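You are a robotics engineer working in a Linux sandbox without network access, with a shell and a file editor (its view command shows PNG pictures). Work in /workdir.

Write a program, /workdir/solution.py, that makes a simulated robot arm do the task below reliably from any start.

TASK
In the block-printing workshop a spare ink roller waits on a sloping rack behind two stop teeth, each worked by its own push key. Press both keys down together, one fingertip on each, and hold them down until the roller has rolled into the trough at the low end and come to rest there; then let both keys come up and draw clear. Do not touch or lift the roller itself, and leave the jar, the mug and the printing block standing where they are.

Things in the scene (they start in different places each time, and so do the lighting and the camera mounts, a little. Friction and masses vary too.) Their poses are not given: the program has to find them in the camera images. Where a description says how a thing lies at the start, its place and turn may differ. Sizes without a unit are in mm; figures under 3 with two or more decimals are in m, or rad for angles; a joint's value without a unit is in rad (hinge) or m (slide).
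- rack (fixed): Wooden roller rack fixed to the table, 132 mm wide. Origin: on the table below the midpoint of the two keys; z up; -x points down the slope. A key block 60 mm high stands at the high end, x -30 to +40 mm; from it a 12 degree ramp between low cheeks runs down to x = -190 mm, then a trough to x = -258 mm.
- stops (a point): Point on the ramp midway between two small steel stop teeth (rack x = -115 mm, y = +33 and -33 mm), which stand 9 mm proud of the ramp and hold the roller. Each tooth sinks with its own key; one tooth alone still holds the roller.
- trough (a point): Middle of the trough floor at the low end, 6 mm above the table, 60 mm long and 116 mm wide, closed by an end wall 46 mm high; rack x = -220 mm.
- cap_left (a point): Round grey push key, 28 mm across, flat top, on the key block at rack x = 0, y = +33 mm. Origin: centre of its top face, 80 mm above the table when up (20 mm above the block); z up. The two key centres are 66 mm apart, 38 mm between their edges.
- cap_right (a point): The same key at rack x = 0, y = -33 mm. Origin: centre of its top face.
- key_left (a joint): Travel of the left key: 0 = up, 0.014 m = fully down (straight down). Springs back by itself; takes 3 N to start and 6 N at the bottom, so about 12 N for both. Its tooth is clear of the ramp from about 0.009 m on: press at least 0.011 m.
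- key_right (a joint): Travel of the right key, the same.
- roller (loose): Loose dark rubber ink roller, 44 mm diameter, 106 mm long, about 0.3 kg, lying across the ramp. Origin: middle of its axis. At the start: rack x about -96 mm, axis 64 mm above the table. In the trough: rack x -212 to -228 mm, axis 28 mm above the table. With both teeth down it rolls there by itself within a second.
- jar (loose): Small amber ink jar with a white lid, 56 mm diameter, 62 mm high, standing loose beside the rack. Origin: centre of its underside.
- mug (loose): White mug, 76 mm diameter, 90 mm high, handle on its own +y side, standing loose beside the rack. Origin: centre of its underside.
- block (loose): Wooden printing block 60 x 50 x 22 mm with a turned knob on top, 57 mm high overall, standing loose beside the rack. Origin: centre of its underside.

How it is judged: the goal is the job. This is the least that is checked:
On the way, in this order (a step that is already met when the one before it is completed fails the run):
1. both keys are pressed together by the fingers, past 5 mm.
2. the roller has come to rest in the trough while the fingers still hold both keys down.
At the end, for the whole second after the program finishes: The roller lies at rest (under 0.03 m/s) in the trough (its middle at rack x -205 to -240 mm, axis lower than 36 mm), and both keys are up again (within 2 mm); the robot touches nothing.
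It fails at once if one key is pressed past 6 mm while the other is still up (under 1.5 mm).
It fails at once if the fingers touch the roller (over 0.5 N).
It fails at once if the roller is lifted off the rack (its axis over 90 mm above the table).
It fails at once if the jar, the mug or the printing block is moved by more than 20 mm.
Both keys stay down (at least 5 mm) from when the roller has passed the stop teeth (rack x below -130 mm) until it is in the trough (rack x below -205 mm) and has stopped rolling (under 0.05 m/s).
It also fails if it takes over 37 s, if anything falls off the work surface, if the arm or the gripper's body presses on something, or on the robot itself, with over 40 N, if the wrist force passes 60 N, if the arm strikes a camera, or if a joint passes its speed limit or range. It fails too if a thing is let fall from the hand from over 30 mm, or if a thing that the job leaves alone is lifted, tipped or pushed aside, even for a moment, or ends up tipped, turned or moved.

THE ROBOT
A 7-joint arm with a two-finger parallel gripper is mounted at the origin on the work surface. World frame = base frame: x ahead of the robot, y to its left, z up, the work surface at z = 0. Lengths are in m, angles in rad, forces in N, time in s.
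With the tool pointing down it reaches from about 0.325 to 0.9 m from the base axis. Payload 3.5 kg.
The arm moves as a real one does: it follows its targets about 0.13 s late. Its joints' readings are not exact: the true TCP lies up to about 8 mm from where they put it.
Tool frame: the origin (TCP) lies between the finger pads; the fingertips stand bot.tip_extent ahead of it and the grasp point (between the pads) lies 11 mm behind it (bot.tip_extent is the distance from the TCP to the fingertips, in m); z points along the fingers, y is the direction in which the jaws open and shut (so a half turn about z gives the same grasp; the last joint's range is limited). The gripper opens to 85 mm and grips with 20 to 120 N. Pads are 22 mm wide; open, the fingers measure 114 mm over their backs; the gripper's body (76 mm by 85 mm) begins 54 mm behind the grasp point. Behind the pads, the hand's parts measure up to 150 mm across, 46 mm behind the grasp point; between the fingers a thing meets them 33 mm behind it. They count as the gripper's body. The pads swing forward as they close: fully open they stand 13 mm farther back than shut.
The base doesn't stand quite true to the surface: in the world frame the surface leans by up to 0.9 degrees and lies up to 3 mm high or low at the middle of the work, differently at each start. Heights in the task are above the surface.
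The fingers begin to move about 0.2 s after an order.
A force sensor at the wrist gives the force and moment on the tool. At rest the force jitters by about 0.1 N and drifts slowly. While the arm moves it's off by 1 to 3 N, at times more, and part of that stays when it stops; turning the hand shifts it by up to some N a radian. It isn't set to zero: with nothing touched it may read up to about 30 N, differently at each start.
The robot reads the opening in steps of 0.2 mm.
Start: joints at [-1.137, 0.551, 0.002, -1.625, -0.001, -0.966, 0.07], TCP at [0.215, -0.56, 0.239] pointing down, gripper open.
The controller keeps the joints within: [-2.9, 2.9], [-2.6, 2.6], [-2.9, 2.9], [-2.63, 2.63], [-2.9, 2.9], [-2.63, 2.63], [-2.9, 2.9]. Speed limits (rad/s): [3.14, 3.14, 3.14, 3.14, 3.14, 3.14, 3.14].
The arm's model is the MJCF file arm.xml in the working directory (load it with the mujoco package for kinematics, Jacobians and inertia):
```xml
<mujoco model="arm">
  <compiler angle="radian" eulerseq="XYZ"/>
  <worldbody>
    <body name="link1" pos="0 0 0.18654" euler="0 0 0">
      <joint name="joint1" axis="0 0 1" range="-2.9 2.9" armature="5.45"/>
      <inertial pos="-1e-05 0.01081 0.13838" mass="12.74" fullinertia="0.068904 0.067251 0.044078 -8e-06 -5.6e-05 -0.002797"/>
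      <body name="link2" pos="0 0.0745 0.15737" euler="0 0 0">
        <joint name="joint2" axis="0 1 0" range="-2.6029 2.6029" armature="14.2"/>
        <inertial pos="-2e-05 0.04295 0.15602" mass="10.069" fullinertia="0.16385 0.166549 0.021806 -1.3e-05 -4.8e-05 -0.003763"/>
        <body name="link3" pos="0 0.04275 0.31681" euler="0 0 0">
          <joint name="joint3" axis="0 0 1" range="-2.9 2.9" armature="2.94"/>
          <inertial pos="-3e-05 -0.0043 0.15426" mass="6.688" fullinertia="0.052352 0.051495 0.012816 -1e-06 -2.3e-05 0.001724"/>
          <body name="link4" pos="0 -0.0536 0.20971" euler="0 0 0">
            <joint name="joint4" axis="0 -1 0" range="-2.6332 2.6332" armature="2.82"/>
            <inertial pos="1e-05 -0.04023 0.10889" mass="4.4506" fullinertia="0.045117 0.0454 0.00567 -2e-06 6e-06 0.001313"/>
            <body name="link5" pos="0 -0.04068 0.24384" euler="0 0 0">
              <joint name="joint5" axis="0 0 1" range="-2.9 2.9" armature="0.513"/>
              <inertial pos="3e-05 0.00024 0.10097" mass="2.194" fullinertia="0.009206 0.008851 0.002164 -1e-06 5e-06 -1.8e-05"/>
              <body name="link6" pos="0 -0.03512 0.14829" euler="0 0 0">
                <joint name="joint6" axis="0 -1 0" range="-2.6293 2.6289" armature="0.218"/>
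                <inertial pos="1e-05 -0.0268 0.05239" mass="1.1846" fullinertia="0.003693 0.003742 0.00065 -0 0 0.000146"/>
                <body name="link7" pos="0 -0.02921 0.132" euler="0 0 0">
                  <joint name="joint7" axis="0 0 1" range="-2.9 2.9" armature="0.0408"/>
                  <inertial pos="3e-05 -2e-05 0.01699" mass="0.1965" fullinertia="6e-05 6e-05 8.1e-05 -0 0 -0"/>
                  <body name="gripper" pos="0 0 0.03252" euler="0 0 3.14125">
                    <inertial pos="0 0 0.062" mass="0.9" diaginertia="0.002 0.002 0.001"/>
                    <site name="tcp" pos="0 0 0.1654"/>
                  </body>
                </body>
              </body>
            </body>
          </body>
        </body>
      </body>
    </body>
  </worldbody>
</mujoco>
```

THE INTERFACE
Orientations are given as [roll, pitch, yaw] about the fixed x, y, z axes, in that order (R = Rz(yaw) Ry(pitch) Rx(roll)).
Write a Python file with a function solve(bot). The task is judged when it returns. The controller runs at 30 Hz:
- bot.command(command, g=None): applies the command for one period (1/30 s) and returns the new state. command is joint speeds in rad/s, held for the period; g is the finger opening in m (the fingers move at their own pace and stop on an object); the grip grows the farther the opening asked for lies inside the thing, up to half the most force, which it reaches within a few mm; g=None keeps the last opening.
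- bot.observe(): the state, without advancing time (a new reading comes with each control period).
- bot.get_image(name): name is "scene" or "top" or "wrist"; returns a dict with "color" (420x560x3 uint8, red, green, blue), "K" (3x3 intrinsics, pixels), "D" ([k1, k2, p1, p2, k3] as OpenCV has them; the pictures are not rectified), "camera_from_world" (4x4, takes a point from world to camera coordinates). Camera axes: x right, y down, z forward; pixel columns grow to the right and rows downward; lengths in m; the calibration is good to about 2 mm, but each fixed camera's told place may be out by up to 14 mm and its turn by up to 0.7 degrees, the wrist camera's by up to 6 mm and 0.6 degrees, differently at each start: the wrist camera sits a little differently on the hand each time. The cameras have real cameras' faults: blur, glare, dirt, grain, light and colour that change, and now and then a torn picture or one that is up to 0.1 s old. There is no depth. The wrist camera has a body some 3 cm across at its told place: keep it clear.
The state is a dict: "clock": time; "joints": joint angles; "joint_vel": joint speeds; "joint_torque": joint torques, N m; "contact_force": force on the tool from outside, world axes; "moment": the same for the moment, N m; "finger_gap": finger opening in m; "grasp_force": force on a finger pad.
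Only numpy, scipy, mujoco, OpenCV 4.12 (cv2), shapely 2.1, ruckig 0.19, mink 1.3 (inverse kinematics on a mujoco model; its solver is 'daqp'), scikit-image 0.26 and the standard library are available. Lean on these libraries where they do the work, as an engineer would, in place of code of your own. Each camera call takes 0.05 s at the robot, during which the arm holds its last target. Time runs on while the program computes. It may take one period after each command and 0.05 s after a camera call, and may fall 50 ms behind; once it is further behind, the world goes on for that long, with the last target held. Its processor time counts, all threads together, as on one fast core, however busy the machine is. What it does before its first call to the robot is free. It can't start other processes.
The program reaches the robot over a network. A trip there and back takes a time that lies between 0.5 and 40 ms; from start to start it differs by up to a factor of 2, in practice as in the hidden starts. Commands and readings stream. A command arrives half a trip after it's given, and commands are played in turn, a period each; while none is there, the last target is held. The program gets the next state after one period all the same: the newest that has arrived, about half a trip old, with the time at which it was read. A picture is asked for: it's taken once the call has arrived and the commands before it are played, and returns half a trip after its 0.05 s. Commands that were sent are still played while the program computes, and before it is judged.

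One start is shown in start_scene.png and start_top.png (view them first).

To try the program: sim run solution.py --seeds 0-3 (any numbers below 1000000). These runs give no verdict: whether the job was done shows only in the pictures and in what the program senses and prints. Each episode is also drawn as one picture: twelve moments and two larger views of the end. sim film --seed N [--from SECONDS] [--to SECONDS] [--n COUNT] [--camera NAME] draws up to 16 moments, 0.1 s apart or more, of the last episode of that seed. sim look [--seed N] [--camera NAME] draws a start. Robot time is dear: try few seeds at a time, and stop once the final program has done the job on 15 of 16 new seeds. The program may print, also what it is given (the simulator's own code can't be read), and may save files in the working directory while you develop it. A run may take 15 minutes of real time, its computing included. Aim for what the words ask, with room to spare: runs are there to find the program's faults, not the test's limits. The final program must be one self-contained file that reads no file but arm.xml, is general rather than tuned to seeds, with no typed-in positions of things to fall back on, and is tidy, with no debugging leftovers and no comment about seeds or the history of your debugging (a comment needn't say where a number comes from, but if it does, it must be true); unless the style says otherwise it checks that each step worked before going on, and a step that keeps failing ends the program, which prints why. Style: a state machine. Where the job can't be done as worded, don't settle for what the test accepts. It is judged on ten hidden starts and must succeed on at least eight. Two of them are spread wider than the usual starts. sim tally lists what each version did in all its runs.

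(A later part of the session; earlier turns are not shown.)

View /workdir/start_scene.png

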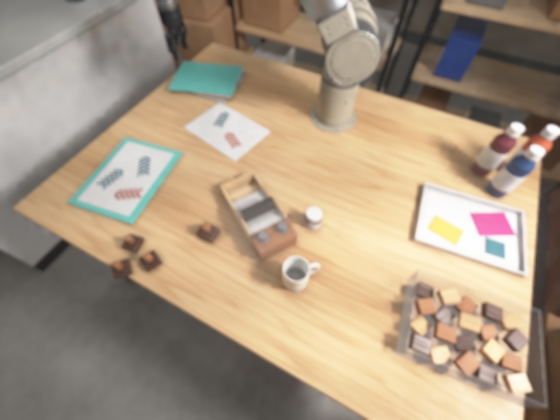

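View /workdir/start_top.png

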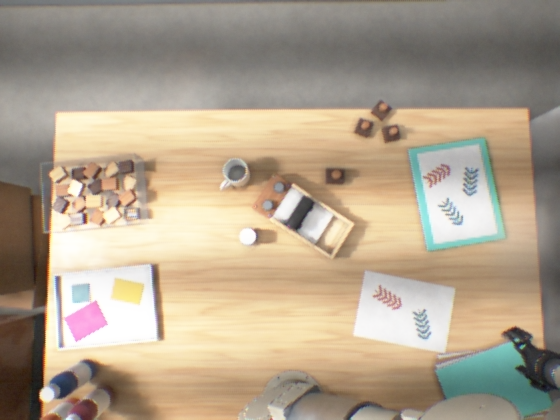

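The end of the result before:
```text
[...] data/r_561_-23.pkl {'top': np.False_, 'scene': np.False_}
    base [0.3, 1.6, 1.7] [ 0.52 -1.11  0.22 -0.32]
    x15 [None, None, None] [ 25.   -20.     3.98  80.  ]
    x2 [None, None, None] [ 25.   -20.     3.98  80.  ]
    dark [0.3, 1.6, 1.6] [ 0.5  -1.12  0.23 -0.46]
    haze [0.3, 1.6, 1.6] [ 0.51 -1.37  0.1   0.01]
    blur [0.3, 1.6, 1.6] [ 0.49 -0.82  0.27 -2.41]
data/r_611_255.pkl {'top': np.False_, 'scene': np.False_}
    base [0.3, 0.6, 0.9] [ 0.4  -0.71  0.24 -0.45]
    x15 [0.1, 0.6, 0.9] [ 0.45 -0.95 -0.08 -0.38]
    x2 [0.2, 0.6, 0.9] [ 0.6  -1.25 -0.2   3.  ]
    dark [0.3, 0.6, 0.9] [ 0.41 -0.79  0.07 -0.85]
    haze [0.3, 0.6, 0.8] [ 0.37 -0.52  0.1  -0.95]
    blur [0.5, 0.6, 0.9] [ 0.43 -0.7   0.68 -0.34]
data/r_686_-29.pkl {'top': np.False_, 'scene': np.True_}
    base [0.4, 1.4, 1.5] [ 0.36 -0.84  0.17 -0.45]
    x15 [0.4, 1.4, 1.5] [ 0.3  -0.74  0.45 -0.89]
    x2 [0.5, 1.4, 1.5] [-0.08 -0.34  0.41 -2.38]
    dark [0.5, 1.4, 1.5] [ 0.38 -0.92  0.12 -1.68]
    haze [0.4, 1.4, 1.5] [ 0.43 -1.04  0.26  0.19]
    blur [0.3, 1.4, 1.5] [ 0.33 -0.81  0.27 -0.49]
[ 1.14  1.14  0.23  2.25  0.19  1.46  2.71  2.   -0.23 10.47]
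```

```bash
cd /workdir; mkdir -p data/wrist; for s in $(seq 0 59); do f=$(sim look --seed $s --camera wrist | awk '{print $2}'); mv $f data/wrist/$s.png; done
python3 - <<'E'
import cv2,numpy as np,pickle
r=[]
for s in range(60):
    im=cv2.imread(f'data/wrist/{s}.png');r.append((int(np.median(im[20:110,30:300,0])),int(np.median(im[30:200,420:540,2])),s))
print(sorted(r))
d=pickle.load(open('data/r_561_-23.pkl','rb'))
W=[v['color'] for n,v,c,t in d['I'] if n=='wrist'][:3]
a=np.hstack(W)[...,::-1];b=np.uint8(np.clip(a*1.3,0,255))
c=np.hstack([cv2.imread(f'data/wrist/{s}.png') for s in (sorted(r)[-1][2],sorted(r)[-2][2],24)])
cv2.imwrite('m.png',np.vstack([a,b,c]))
E
```

View /workdir/m.png

```text
[(57, 49, 50), (57, 56, 31), (62, 62, 18), (64, 55, 20), (65, 57, 21), (71, 59, 5), (71, 61, 12), (73, 60, 44), (74, 64, 54), (77, 70, 19), (78, 60, 48), (78, 64, 41), (79, 64, 32), (80, 59, 1), (80, 80, 59), (83, 65, 52), (87, 85, 17), (88, 73, 22), (91, 77, 11), (92, 82, 38), (92, 83, 57), (95, 86, 2), (97, 88, 26), (99, 90, 42), (100, 89, 56), (101, 80, 10), (102, 81, 33), (104, 91, 43), (104, 94, 9), (104, 95, 49), (108, 87, 3), (108, 92, 16), (108, 93, 28), (108, 93, 46), (109, 70, 7), (109, 95, 14), (109, 96, 13), (109, 96, 30), (110, 93, 58), (111, 88, 29), (111, 96, 6), (112, 97, 27), (112, 99, 25), (112, 107, 36), (116, 89, 15), (117, 114, 53), (118, 111, 55), (119, 84, 47), (121, 104, 39), (122, 95, 34), (122, 108, 40), (124, 88, 8), (126, 113, 4), (141, 123, 45), (149, 120, 51), (151, 148, 35), (153, 110, 23), (171, 135, 37), (178, 136, 0), (185, 133, 24)]
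```

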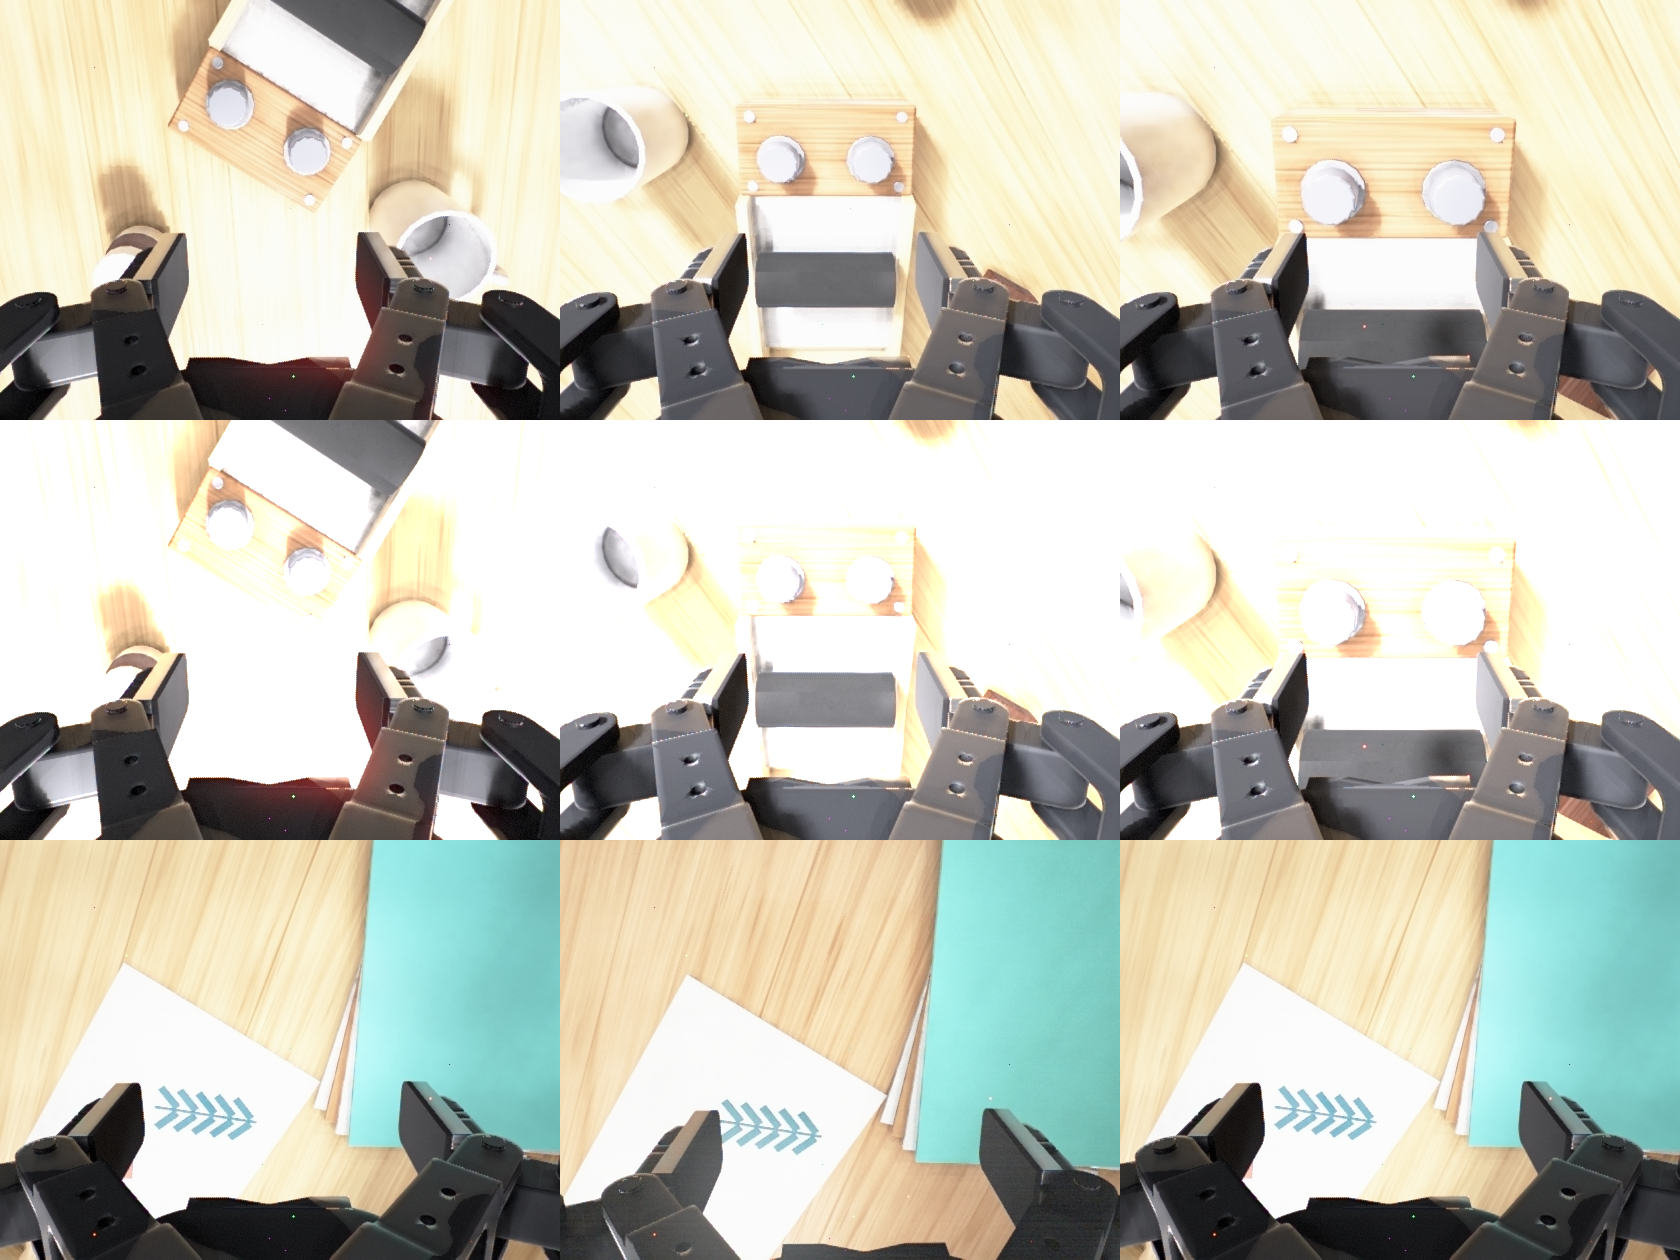

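```bash
cd /workdir; sed -n '1,50p;300,470p' solution.py; sim run solution.py --seeds 1000-1007
```

```text
"""Press both keys of the roller rack, hold them until the roller rests in the trough, let go.

States: LOCATE -> SURVEY -> ALIGN -> TOUCH -> PRESS -> HOLD -> RELEASE -> INSPECT -> DONE.
A state checks its own result and raises StepFailed if it did not work; the hand then backs
off and the machine goes on from the state named in RETRY_FROM, while tries and time last.

A rack pose is (x, y, yaw). A key pose is (x, y, z, yaw) of the point between the key tops.
"""
from collections import Counter
from enum import Enum, auto

import cv2
import mink
import mujoco
import numpy as np
import ruckig
from scipy.optimize import least_squares, minimize
from scipy.spatial.transform import Rotation
from skimage.feature import peak_local_max

DT = 1 / 30
TIME_LIMIT = 36.0                           # a second short of the task's limit
MAX_TRIES = 3

# The rack, in its own frame (m).
KEY_Y, KEY_TOP, KEY_RADIUS = 0.033, 0.080, 0.014
COLLAR_Z, COLLAR_RADIUS = 0.062, 0.017      # grey ring round the foot of each key
KEY_TRAVEL, MIN_TRAVEL = 0.014, 0.011
RACK_MIDDLE_X = -0.109
START_X, START_Z = -0.096, 0.064            # roller axis behind the teeth
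TROUGH_X, TROUGH_Z = -0.220, 0.028          # roller axis in the trough
WOOD, BLOCK, KEY = (190, 155, 110), (140, 92, 68), (105, 105, 112)
RAMP, RUBBER = (165, 160, 158), (42, 40, 42)

# The hand.
PRESS_GAP = 0.059                           # puts the middle of each fingertip over a key's centre
PAD_SETBACK = 0.004                         # how much farther back than shut the tips then stand
SURVEY_HEIGHT, ALIGN_HEIGHT, TOUCH_HEIGHT = 0.16, 0.075, 0.02   # TCP above the key tops
SURVEY_TURN = 2.6
VIEW_SHIFTS = ((0, 0), (-0.03, 0.02), (-0.02, -0.03))           # tried in turn against glare and dirt

# Pressing (m, N, s).
CHECK_DEPTH = 0.0025                        # one key alone may safely go down this far
PAD_TOUCH_FORCE = 0.8
BOTH_KEYS_FORCE = 4.2                       # between one key's starting force and two keys'
HOLD_FORCE, BOTTOM_FORCE, MAX_FORCE = 10.0, 18.0, 35.0
MIN_HOLD, BLIND_HOLD, REST_TIME = 2.5, 5.0, 1.0


class StepFailed(Exception):
    def tare(self):
        self.zero = self.zero + self.wait(0.3)

    def move_joints(self, goal):
        """Smooth move through free space; afterwards the target is tied to the readings again."""
        plan, path = ruckig.InputParameter(7), ruckig.Trajectory(7)
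        plan.current_position, plan.target_position = self.target, goal
        plan.max_velocity = [1.0] * 6 + [2.0]
        plan.max_acceleration = [2.0] * 6 + [5.0]
        plan.max_jerk = [10.0] * 6 + [30.0]
        plan.synchronization = ruckig.Synchronization.Phase
        ruckig.Ruckig(7).calculate(plan, path)
        for t in np.arange(DT, path.duration + DT, DT):
            self.step(np.array(path.at_time(min(t, path.duration))[0]))
        self.wait(0.4)
        self.target = np.array(self.state["joints"])
        self.position = self.tcp()

    def move(self, position, yaw):
        seed = self.target.copy()
        seed[0] = np.arctan2(position[1], position[0])
        seed[6] = np.clip(wrap(seed[0] - yaw), -2.8, 2.8)
        self.move_joints(self.solve(position, yaw, seed))
        self.yaw = yaw

    def slide(self, position, speed, until=lambda: False):
        """Move in a straight line; returns True if `until` stopped it on the way."""
        start, distance = self.position, np.linalg.norm(position - self.position)
        done = pace = 0.0
        while done < distance:
            if until():
                return True
            pace = min(speed, pace + 0.3 * DT, np.sqrt(2 * 0.3 * (distance - done)))
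            done = min(distance, done + pace * DT)
            self.position = start + (position - start) * done / distance
            self.step(self.solve(self.position, self.yaw, self.target))
        return False

    def slide_to_height(self, z, speed, until=lambda: False):
        return self.slide(np.r_[self.position[:2], z], speed, until)


# ---------------------------------------------------------------- the state machine

class State(Enum):
    LOCATE = auto()
    SURVEY = auto()
    ALIGN = auto()
    TOUCH = auto()
    PRESS = auto()
    HOLD = auto()
    RELEASE = auto()
    INSPECT = auto()
    DONE = auto()


# Failed state: (state to go on from, seconds that the job needs from there).
RETRY_FROM = {
    State.LOCATE: (State.LOCATE, 23.0),
    State.SURVEY: (State.LOCATE, 25.0),
    State.ALIGN: (State.SURVEY, 21.0),
    State.TOUCH: (State.SURVEY, 21.0),
    State.PRESS: (State.ALIGN, 16.0),
    State.HOLD: (State.ALIGN, 16.0),
    State.RELEASE: (State.ALIGN, 16.0),
    State.INSPECT: (State.ALIGN, 16.0),
}


class Job:
    def __init__(self, bot):
        self.bot = bot
        self.arm = Arm(bot)
        self.home = self.arm.target.copy()
        self.racks = {}             # rack pose as each fixed camera sees it
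        self.keys = None
        self.hand_turn = 0.0        # yaw of the hand relative to the rack
        self.sightings = []
        self.watches = {}
        self.touch_z = None

    def run(self):
        state, failures = State.LOCATE, Counter()
        while state is not State.DONE:
            try:
                state = getattr(self, state.name.lower())()
            except StepFailed as why:
                print(f"{state.name} failed: {why}")
                self.back_off()
                failures[state] += 1
                resume, needed = RETRY_FROM[state]
                if failures[state] >= MAX_TRIES or self.arm.clock + needed > TIME_LIMIT:
                    print(f"Giving up: no tries or no time left for {state.name}.")
                    return
                state = resume
        print(f"Done after {self.arm.clock:.1f} s: the roller is in the trough and the keys are up.")

    def back_off(self):
        if self.keys is not None and self.arm.position[2] < self.keys[2] + ALIGN_HEIGHT:
            self.arm.slide_to_height(self.keys[2] + ALIGN_HEIGHT, 0.12)

    def sight_keys(self, height, reach, turn=0.0, shift=(0, 0)):
        """Look from above the keys; keep the sighting and return True if it fits the earlier ones."""
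        yaw = self.keys[3] + self.hand_turn + turn
        self.arm.move(self.keys[:3] + np.r_[rot2(yaw) @ shift, height], yaw)
        for _ in range(2):
            view = self.bot.get_image("wrist")
            pixels = find_keys(view, self.keys, reach)
            sightings = self.sightings + [(view, pixels)]
            keys, misfit = (None, np.inf) if pixels is None else fit_keys(sightings, self.keys)
            self.arm.wait(2 * DT)
            if misfit < 3.5:
                self.keys, self.sightings = keys, sightings
                return True
        return False

    def watch_trough(self):
        """Note how the empty trough looks in each fixed camera that can see past the arm."""
        trough = rack_to_world(self.keys[[0, 1, 3]], [TROUGH_X, 0], TROUGH_Z)
        views = {name: self.bot.get_image(name) for name in self.racks}
        self.watches = {name: TroughWatch(self.racks[name], view) for name, view in views.items()
                        if not self.arm.hides(trough, camera_position(view))}

    def push(self):
        return self.arm.wrench()[2]

    def check_both_keys_bear(self, speed):
        """Stop just below the key tops, where only two keys together push back hard enough."""
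        self.arm.slide_to_height(self.touch_z - CHECK_DEPTH, speed, lambda: self.push() > MAX_FORCE)
        force = self.arm.wait(0.4)[2]
        if not BOTH_KEYS_FORCE < force < HOLD_FORCE:
            raise StepFailed(f"{force:.1f} N just below the key tops is not the spring force of two keys")

    def locate(self):
        """Find the rack in the fixed cameras, with the arm out of their way."""
        if np.abs(self.arm.target - self.home).max() > 0.05:
            self.arm.move_joints(self.home)
        found = {name: find_rack(self.bot.get_image(name)) for name in ("top", "scene")}
        self.arm.wait(DT)
        score, rack = max(found.values(), key=lambda match: match[0])
        if score < 0.6:
            raise StepFailed(f"nothing in the pictures looks like the rack (best match {score:.2f})")
        self.racks = {name: pose for name, (_, pose) in found.items()
                      if np.linalg.norm(pose[:2] - rack[:2]) < 0.06 and abs(wrap(pose[2] - rack[2])) < 0.3}
        self.keys = np.array([rack[0], rack[1], KEY_TOP, rack[2]])
        self.hand_turn = np.pi if abs(wrap(np.arctan2(rack[1], rack[0]) - rack[2])) > 2.3 else 0.0
        return State.SURVEY

    def survey(self):
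        """Sight the keys with the hand turned away and then in line with them."""
        last_joint = wrap(np.arctan2(self.keys[1], self.keys[0]) - self.keys[3] - self.hand_turn)
        self.sightings = []
        for turn, reach in ((np.copysign(SURVEY_TURN, last_joint), 0.06), (0.0, 0.03)):
            if not any(self.sight_keys(SURVEY_HEIGHT, reach, turn, shift) for shift in VIEW_SHIFTS):
                raise StepFailed("the wrist camera does not show both keys where they should be")
        return State.ALIGN

    def align(self):
        """Take a last, close look and bring the fingertips just above the keys."""
        arm = self.arm
        if not self.sight_keys(ALIGN_HEIGHT, reach=0.02):
            print("The close look was unclear; going by the survey.")
        goal = self.keys[:3] + [0, 0, TOUCH_HEIGHT]
        arm.yaw = self.keys[3] + self.hand_turn
        arm.slide(goal, 0.08)
        arm.wait(0.2)
        arm.tare()
        miss = np.linalg.norm(arm.tcp() - goal)
        if miss > 0.003 or abs(arm.state["finger_gap"] - PRESS_GAP) > 0.002:
            raise StepFailed(f"the hand is {miss * 1e3:.1f} mm off, "
                             f"open {arm.state['finger_gap'] * 1e3:.1f} mm")
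seed 1000: ran (21.1 s, 1.08 s of it while the program computed)
  peaks (forces smoothed over 0.04 s; joint_speed as a share of its limit): {'wrist_N': 21.96, 'joint_speed': 0.64}
  printed:
    The top camera shows the roller at rest in the trough.
    Done after 19.8 s: the roller is in the trough and the keys are up.
seed 1001: ran (21.12 s, 1.07 s of it while the program computed)
  peaks (forces smoothed over 0.04 s; joint_speed as a share of its limit): {'wrist_N': 23.73, 'joint_speed': 0.64}
  printed:
    The top camera shows the roller at rest in the trough.
    Done after 19.8 s: the roller is in the trough and the keys are up.
seed 1002: ran (21.27 s, 1.06 s of it while the program computed)
  peaks (forces smoothed over 0.04 s; joint_speed as a share of its limit): {'wrist_N': 23.64, 'joint_speed': 0.64}
  printed:
    The top camera shows the roller at rest in the trough.
    Done after 19.9 s: the roller is in the trough and the keys are up.
seed 1003: ran (21.15 s, 1.05 s of it while the program computed)
  peaks (forces smoothed over 0.04 s; joint_speed as a share of its limit): {'wrist_N': 22.23, 'joint_speed': 0.64}
  printed:
    The top camera shows the roller at rest in the trough.
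    Done after 19.8 s: the roller is in the trough and the keys are up.
seed 1004: ran (21.39 s, 1.07 s of it while the program computed)
  peaks (forces smoothed over 0.04 s; joint_speed as a share of its limit): {'wrist_N': 22.01, 'joint_speed': 0.64}
  printed:
    The top camera shows the roller at rest in the trough.
    Done after 20.0 s: the roller is in the trough and the keys are up.
seed 1005: ran (21.34 s, 1.04 s of it while the program computed)
  peaks (forces smoothed over 0.04 s; joint_speed as a share of its limit): {'wrist_N': 21.13, 'joint_speed': 0.64}
  printed:
    The top camera shows the roller at rest in the trough.
    Done after 20.0 s: the roller is in the trough and the keys are up.
seed 1006: ran (20.72 s, 1.04 s of it while the program computed)
  peaks (forces smoothed over 0.04 s; joint_speed as a share of its limit): {'wrist_N': 22.22, 'joint_speed': 0.64}
  printed:
    The top camera shows the roller at rest in the trough.
    Done after 19.4 s: the roller is in the trough and the keys are up.
seed 1007: ran (21.75 s, 1.08 s of it while the program computed)
  peaks (forces smoothed over 0.04 s; joint_speed as a share of its limit): {'wrist_N': 22.0, 'joint_speed': 0.64}
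  printed:
    The top camera shows the roller at rest in the trough.
    Done after 20.4 s: the roller is in the trough and the keys are up.
seed 1000 drawn, picture: /workdir/pics/film_17_1000.png
seed 1001 drawn, picture: /workdir/pics/film_17_1001.png
seed 1002 drawn, picture: /workdir/pics/film_17_1002.png
seed 1003 drawn, picture: /workdir/pics/film_17_1003.png
seed 1004 drawn, picture: /workdir/pics/film_17_1004.png
seed 1005 drawn, picture: /workdir/pics/film_17_1005.png
seed 1006 drawn, picture: /workdir/pics/film_17_1006.png
seed 1007 drawn, picture: /workdir/pics/film_17_1007.png
8 run
```

```bash
cd /workdir; sim run solution.py --seeds 1008-1015 | grep -v drawn; python3 - <<'E'
import cv2,glob,numpy as np
for name,R in(('m.png',range(1000,1008)),('m2.png',range(1008,1016))):
    T=[]
    for s in R:
        im=cv2.imread(glob.glob(f'pics/film_*_{s}.png')[-1])
        c=lambda x,y:cv2.resize(im[y+60:y+190,x+80:x+220],(280,260),interpolation=cv2.INTER_CUBIC)
        T.append(np.hstack([c(0,0),c(900,450),cv2.resize(im[675:,:600],(346,260))]))
    cv2.imwrite(name,np.vstack([np.hstack(T[i:i+2]) for i in range(0,8,2)]))
E
sim tally
```

View /workdir/m.png

View /workdir/m2.png

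```text
seed 1008: ran (21.61 s, 1.06 s of it while the program computed)
  peaks (forces smoothed over 0.04 s; joint_speed as a share of its limit): {'wrist_N': 22.53, 'joint_speed': 0.64}
  printed:
    The top camera shows the roller at rest in the trough.
    Done after 20.3 s: the roller is in the trough and the keys are up.
seed 1009: ran (21.05 s, 1.03 s of it while the program computed)
  peaks (forces smoothed over 0.04 s; joint_speed as a share of its limit): {'wrist_N': 21.9, 'joint_speed': 0.64}
  printed:
    The top camera shows the roller at rest in the trough.
    Done after 19.7 s: the roller is in the trough and the keys are up.
seed 1010: ran (20.99 s, 1.07 s of it while the program computed)
  peaks (forces smoothed over 0.04 s; joint_speed as a share of its limit): {'wrist_N': 24.94, 'joint_speed': 0.64}
  printed:
    The top camera shows the roller at rest in the trough.
    Done after 19.6 s: the roller is in the trough and the keys are up.
seed 1011: ran (20.92 s, 1.03 s of it while the program computed)
  peaks (forces smoothed over 0.04 s; joint_speed as a share of its limit): {'wrist_N': 22.08, 'joint_speed': 0.64}
  printed:
    The top camera shows the roller at rest in the trough.
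    Done after 19.6 s: the roller is in the trough and the keys are up.
seed 1012: ran (21.52 s, 1.01 s of it while the program computed)
  peaks (forces smoothed over 0.04 s; joint_speed as a share of its limit): {'wrist_N': 22.72, 'joint_speed': 0.64}
  printed:
    The top camera shows the roller at rest in the trough.
    Done after 20.2 s: the roller is in the trough and the keys are up.
seed 1013: ran (21.13 s, 1.02 s of it while the program computed)
  peaks (forces smoothed over 0.04 s; joint_speed as a share of its limit): {'wrist_N': 22.78, 'joint_speed': 0.64}
  printed:
    The top camera shows the roller at rest in the trough.
    Done after 19.8 s: the roller is in the trough and the keys are up.
seed 1014: ran (21.84 s, 1.09 s of it while the program computed)
  peaks (forces smoothed over 0.04 s; joint_speed as a share of its limit): {'wrist_N': 21.89, 'joint_speed': 0.64}
  printed:
    The top camera shows the roller at rest in the trough.
    Done after 20.5 s: the roller is in the trough and the keys are up.
seed 1015: ran (21.09 s, 1.07 s of it while the program computed)
  peaks (forces smoothed over 0.04 s; joint_speed as a share of its limit): {'wrist_N': 22.11, 'joint_speed': 0.64}
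  printed:
    The top camera shows the roller at rest in the trough.
    Done after 19.7 s: the roller is in the trough and the keys are up.
8 run
version 1, dev/p0.py: 1 runs, on seeds 0; peak wrist force 0 N, highest fall 0 mm, largest shift of a thing to be left alone 0 mm
version 2, dev/run.py: 3 runs, on seeds 0-2; peak wrist force 2 N, highest fall 0 mm, largest shift of a thing to be left alone 0 mm
version 3, dev/run.py: 1 runs, on seeds 0; peak wrist force 21 N, highest fall 6 mm, largest shift of a thing to be left alone 0 mm
version 4, dev/run.py: 4 runs, on seeds 1,7,10,24; peak wrist force 23 N, highest fall 7 mm, largest shift of a thing to be left alone 0 mm
version 5, solution.py as it stands: 16 runs, on seeds 1000-1015; peak wrist force 25 N, highest fall 9 mm, largest shift of a thing to be left alone 0 mm
```

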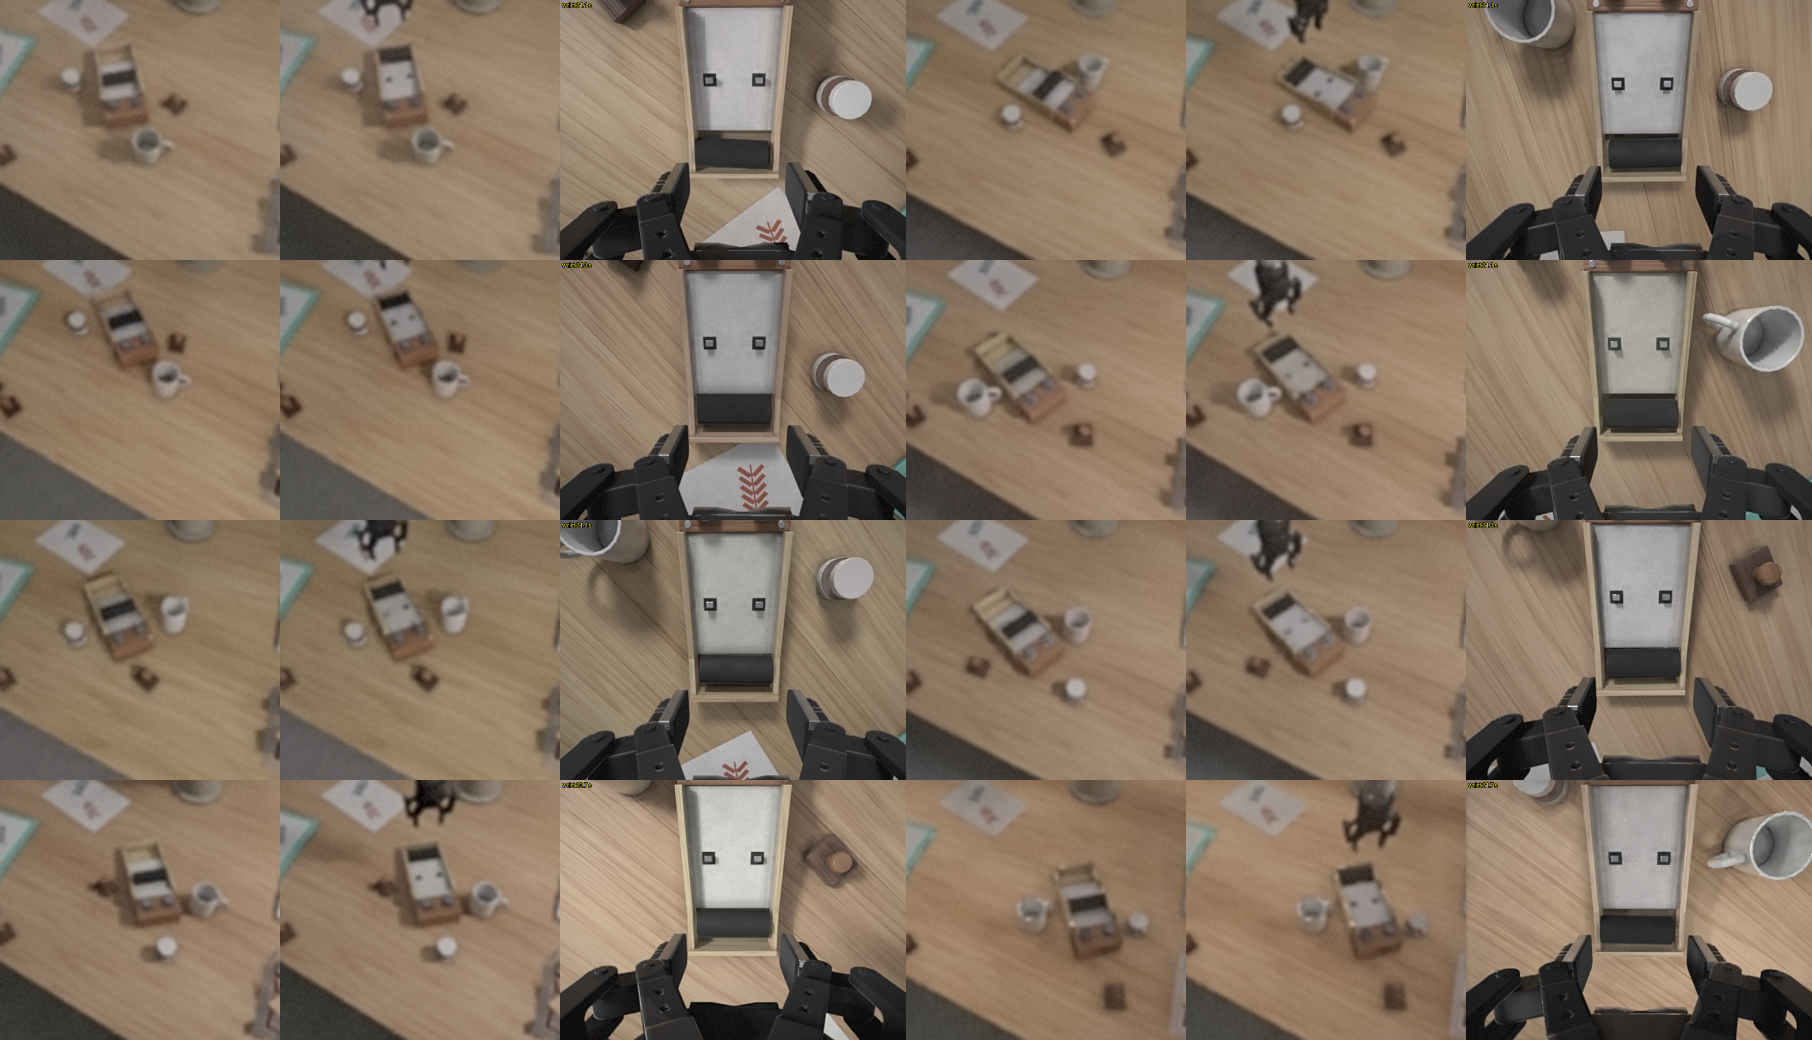

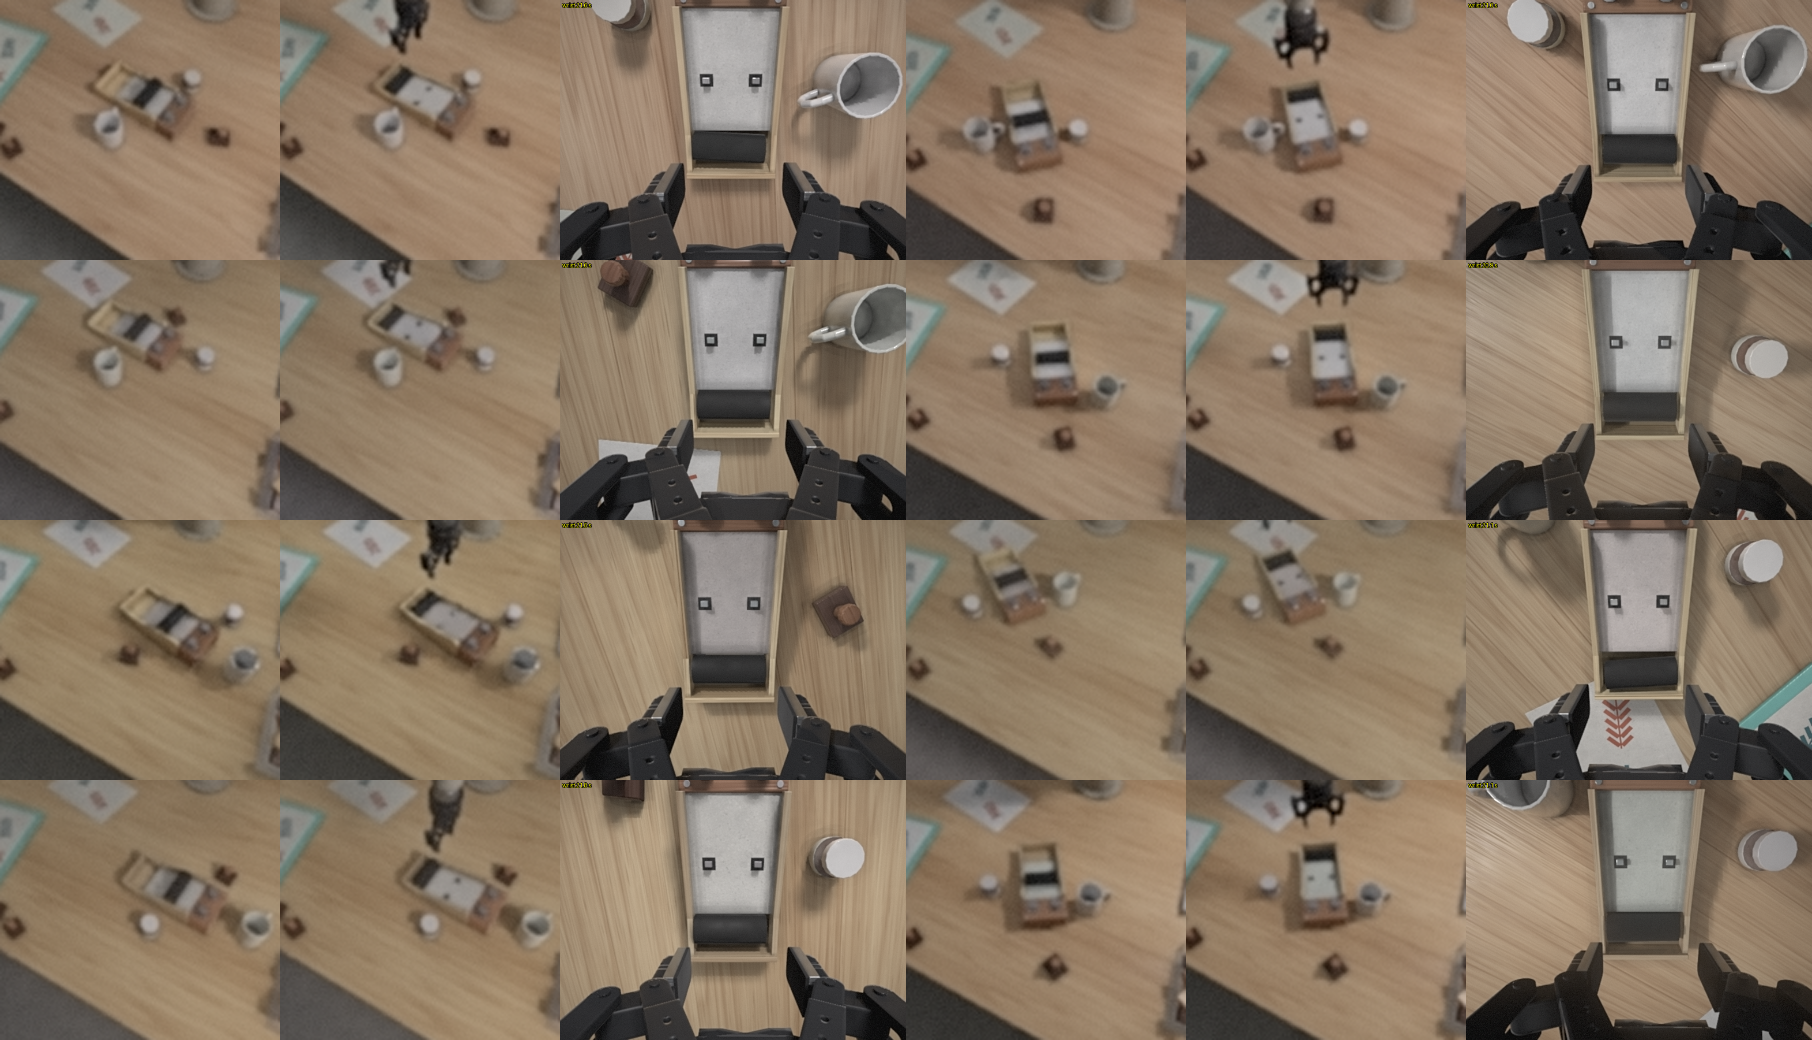

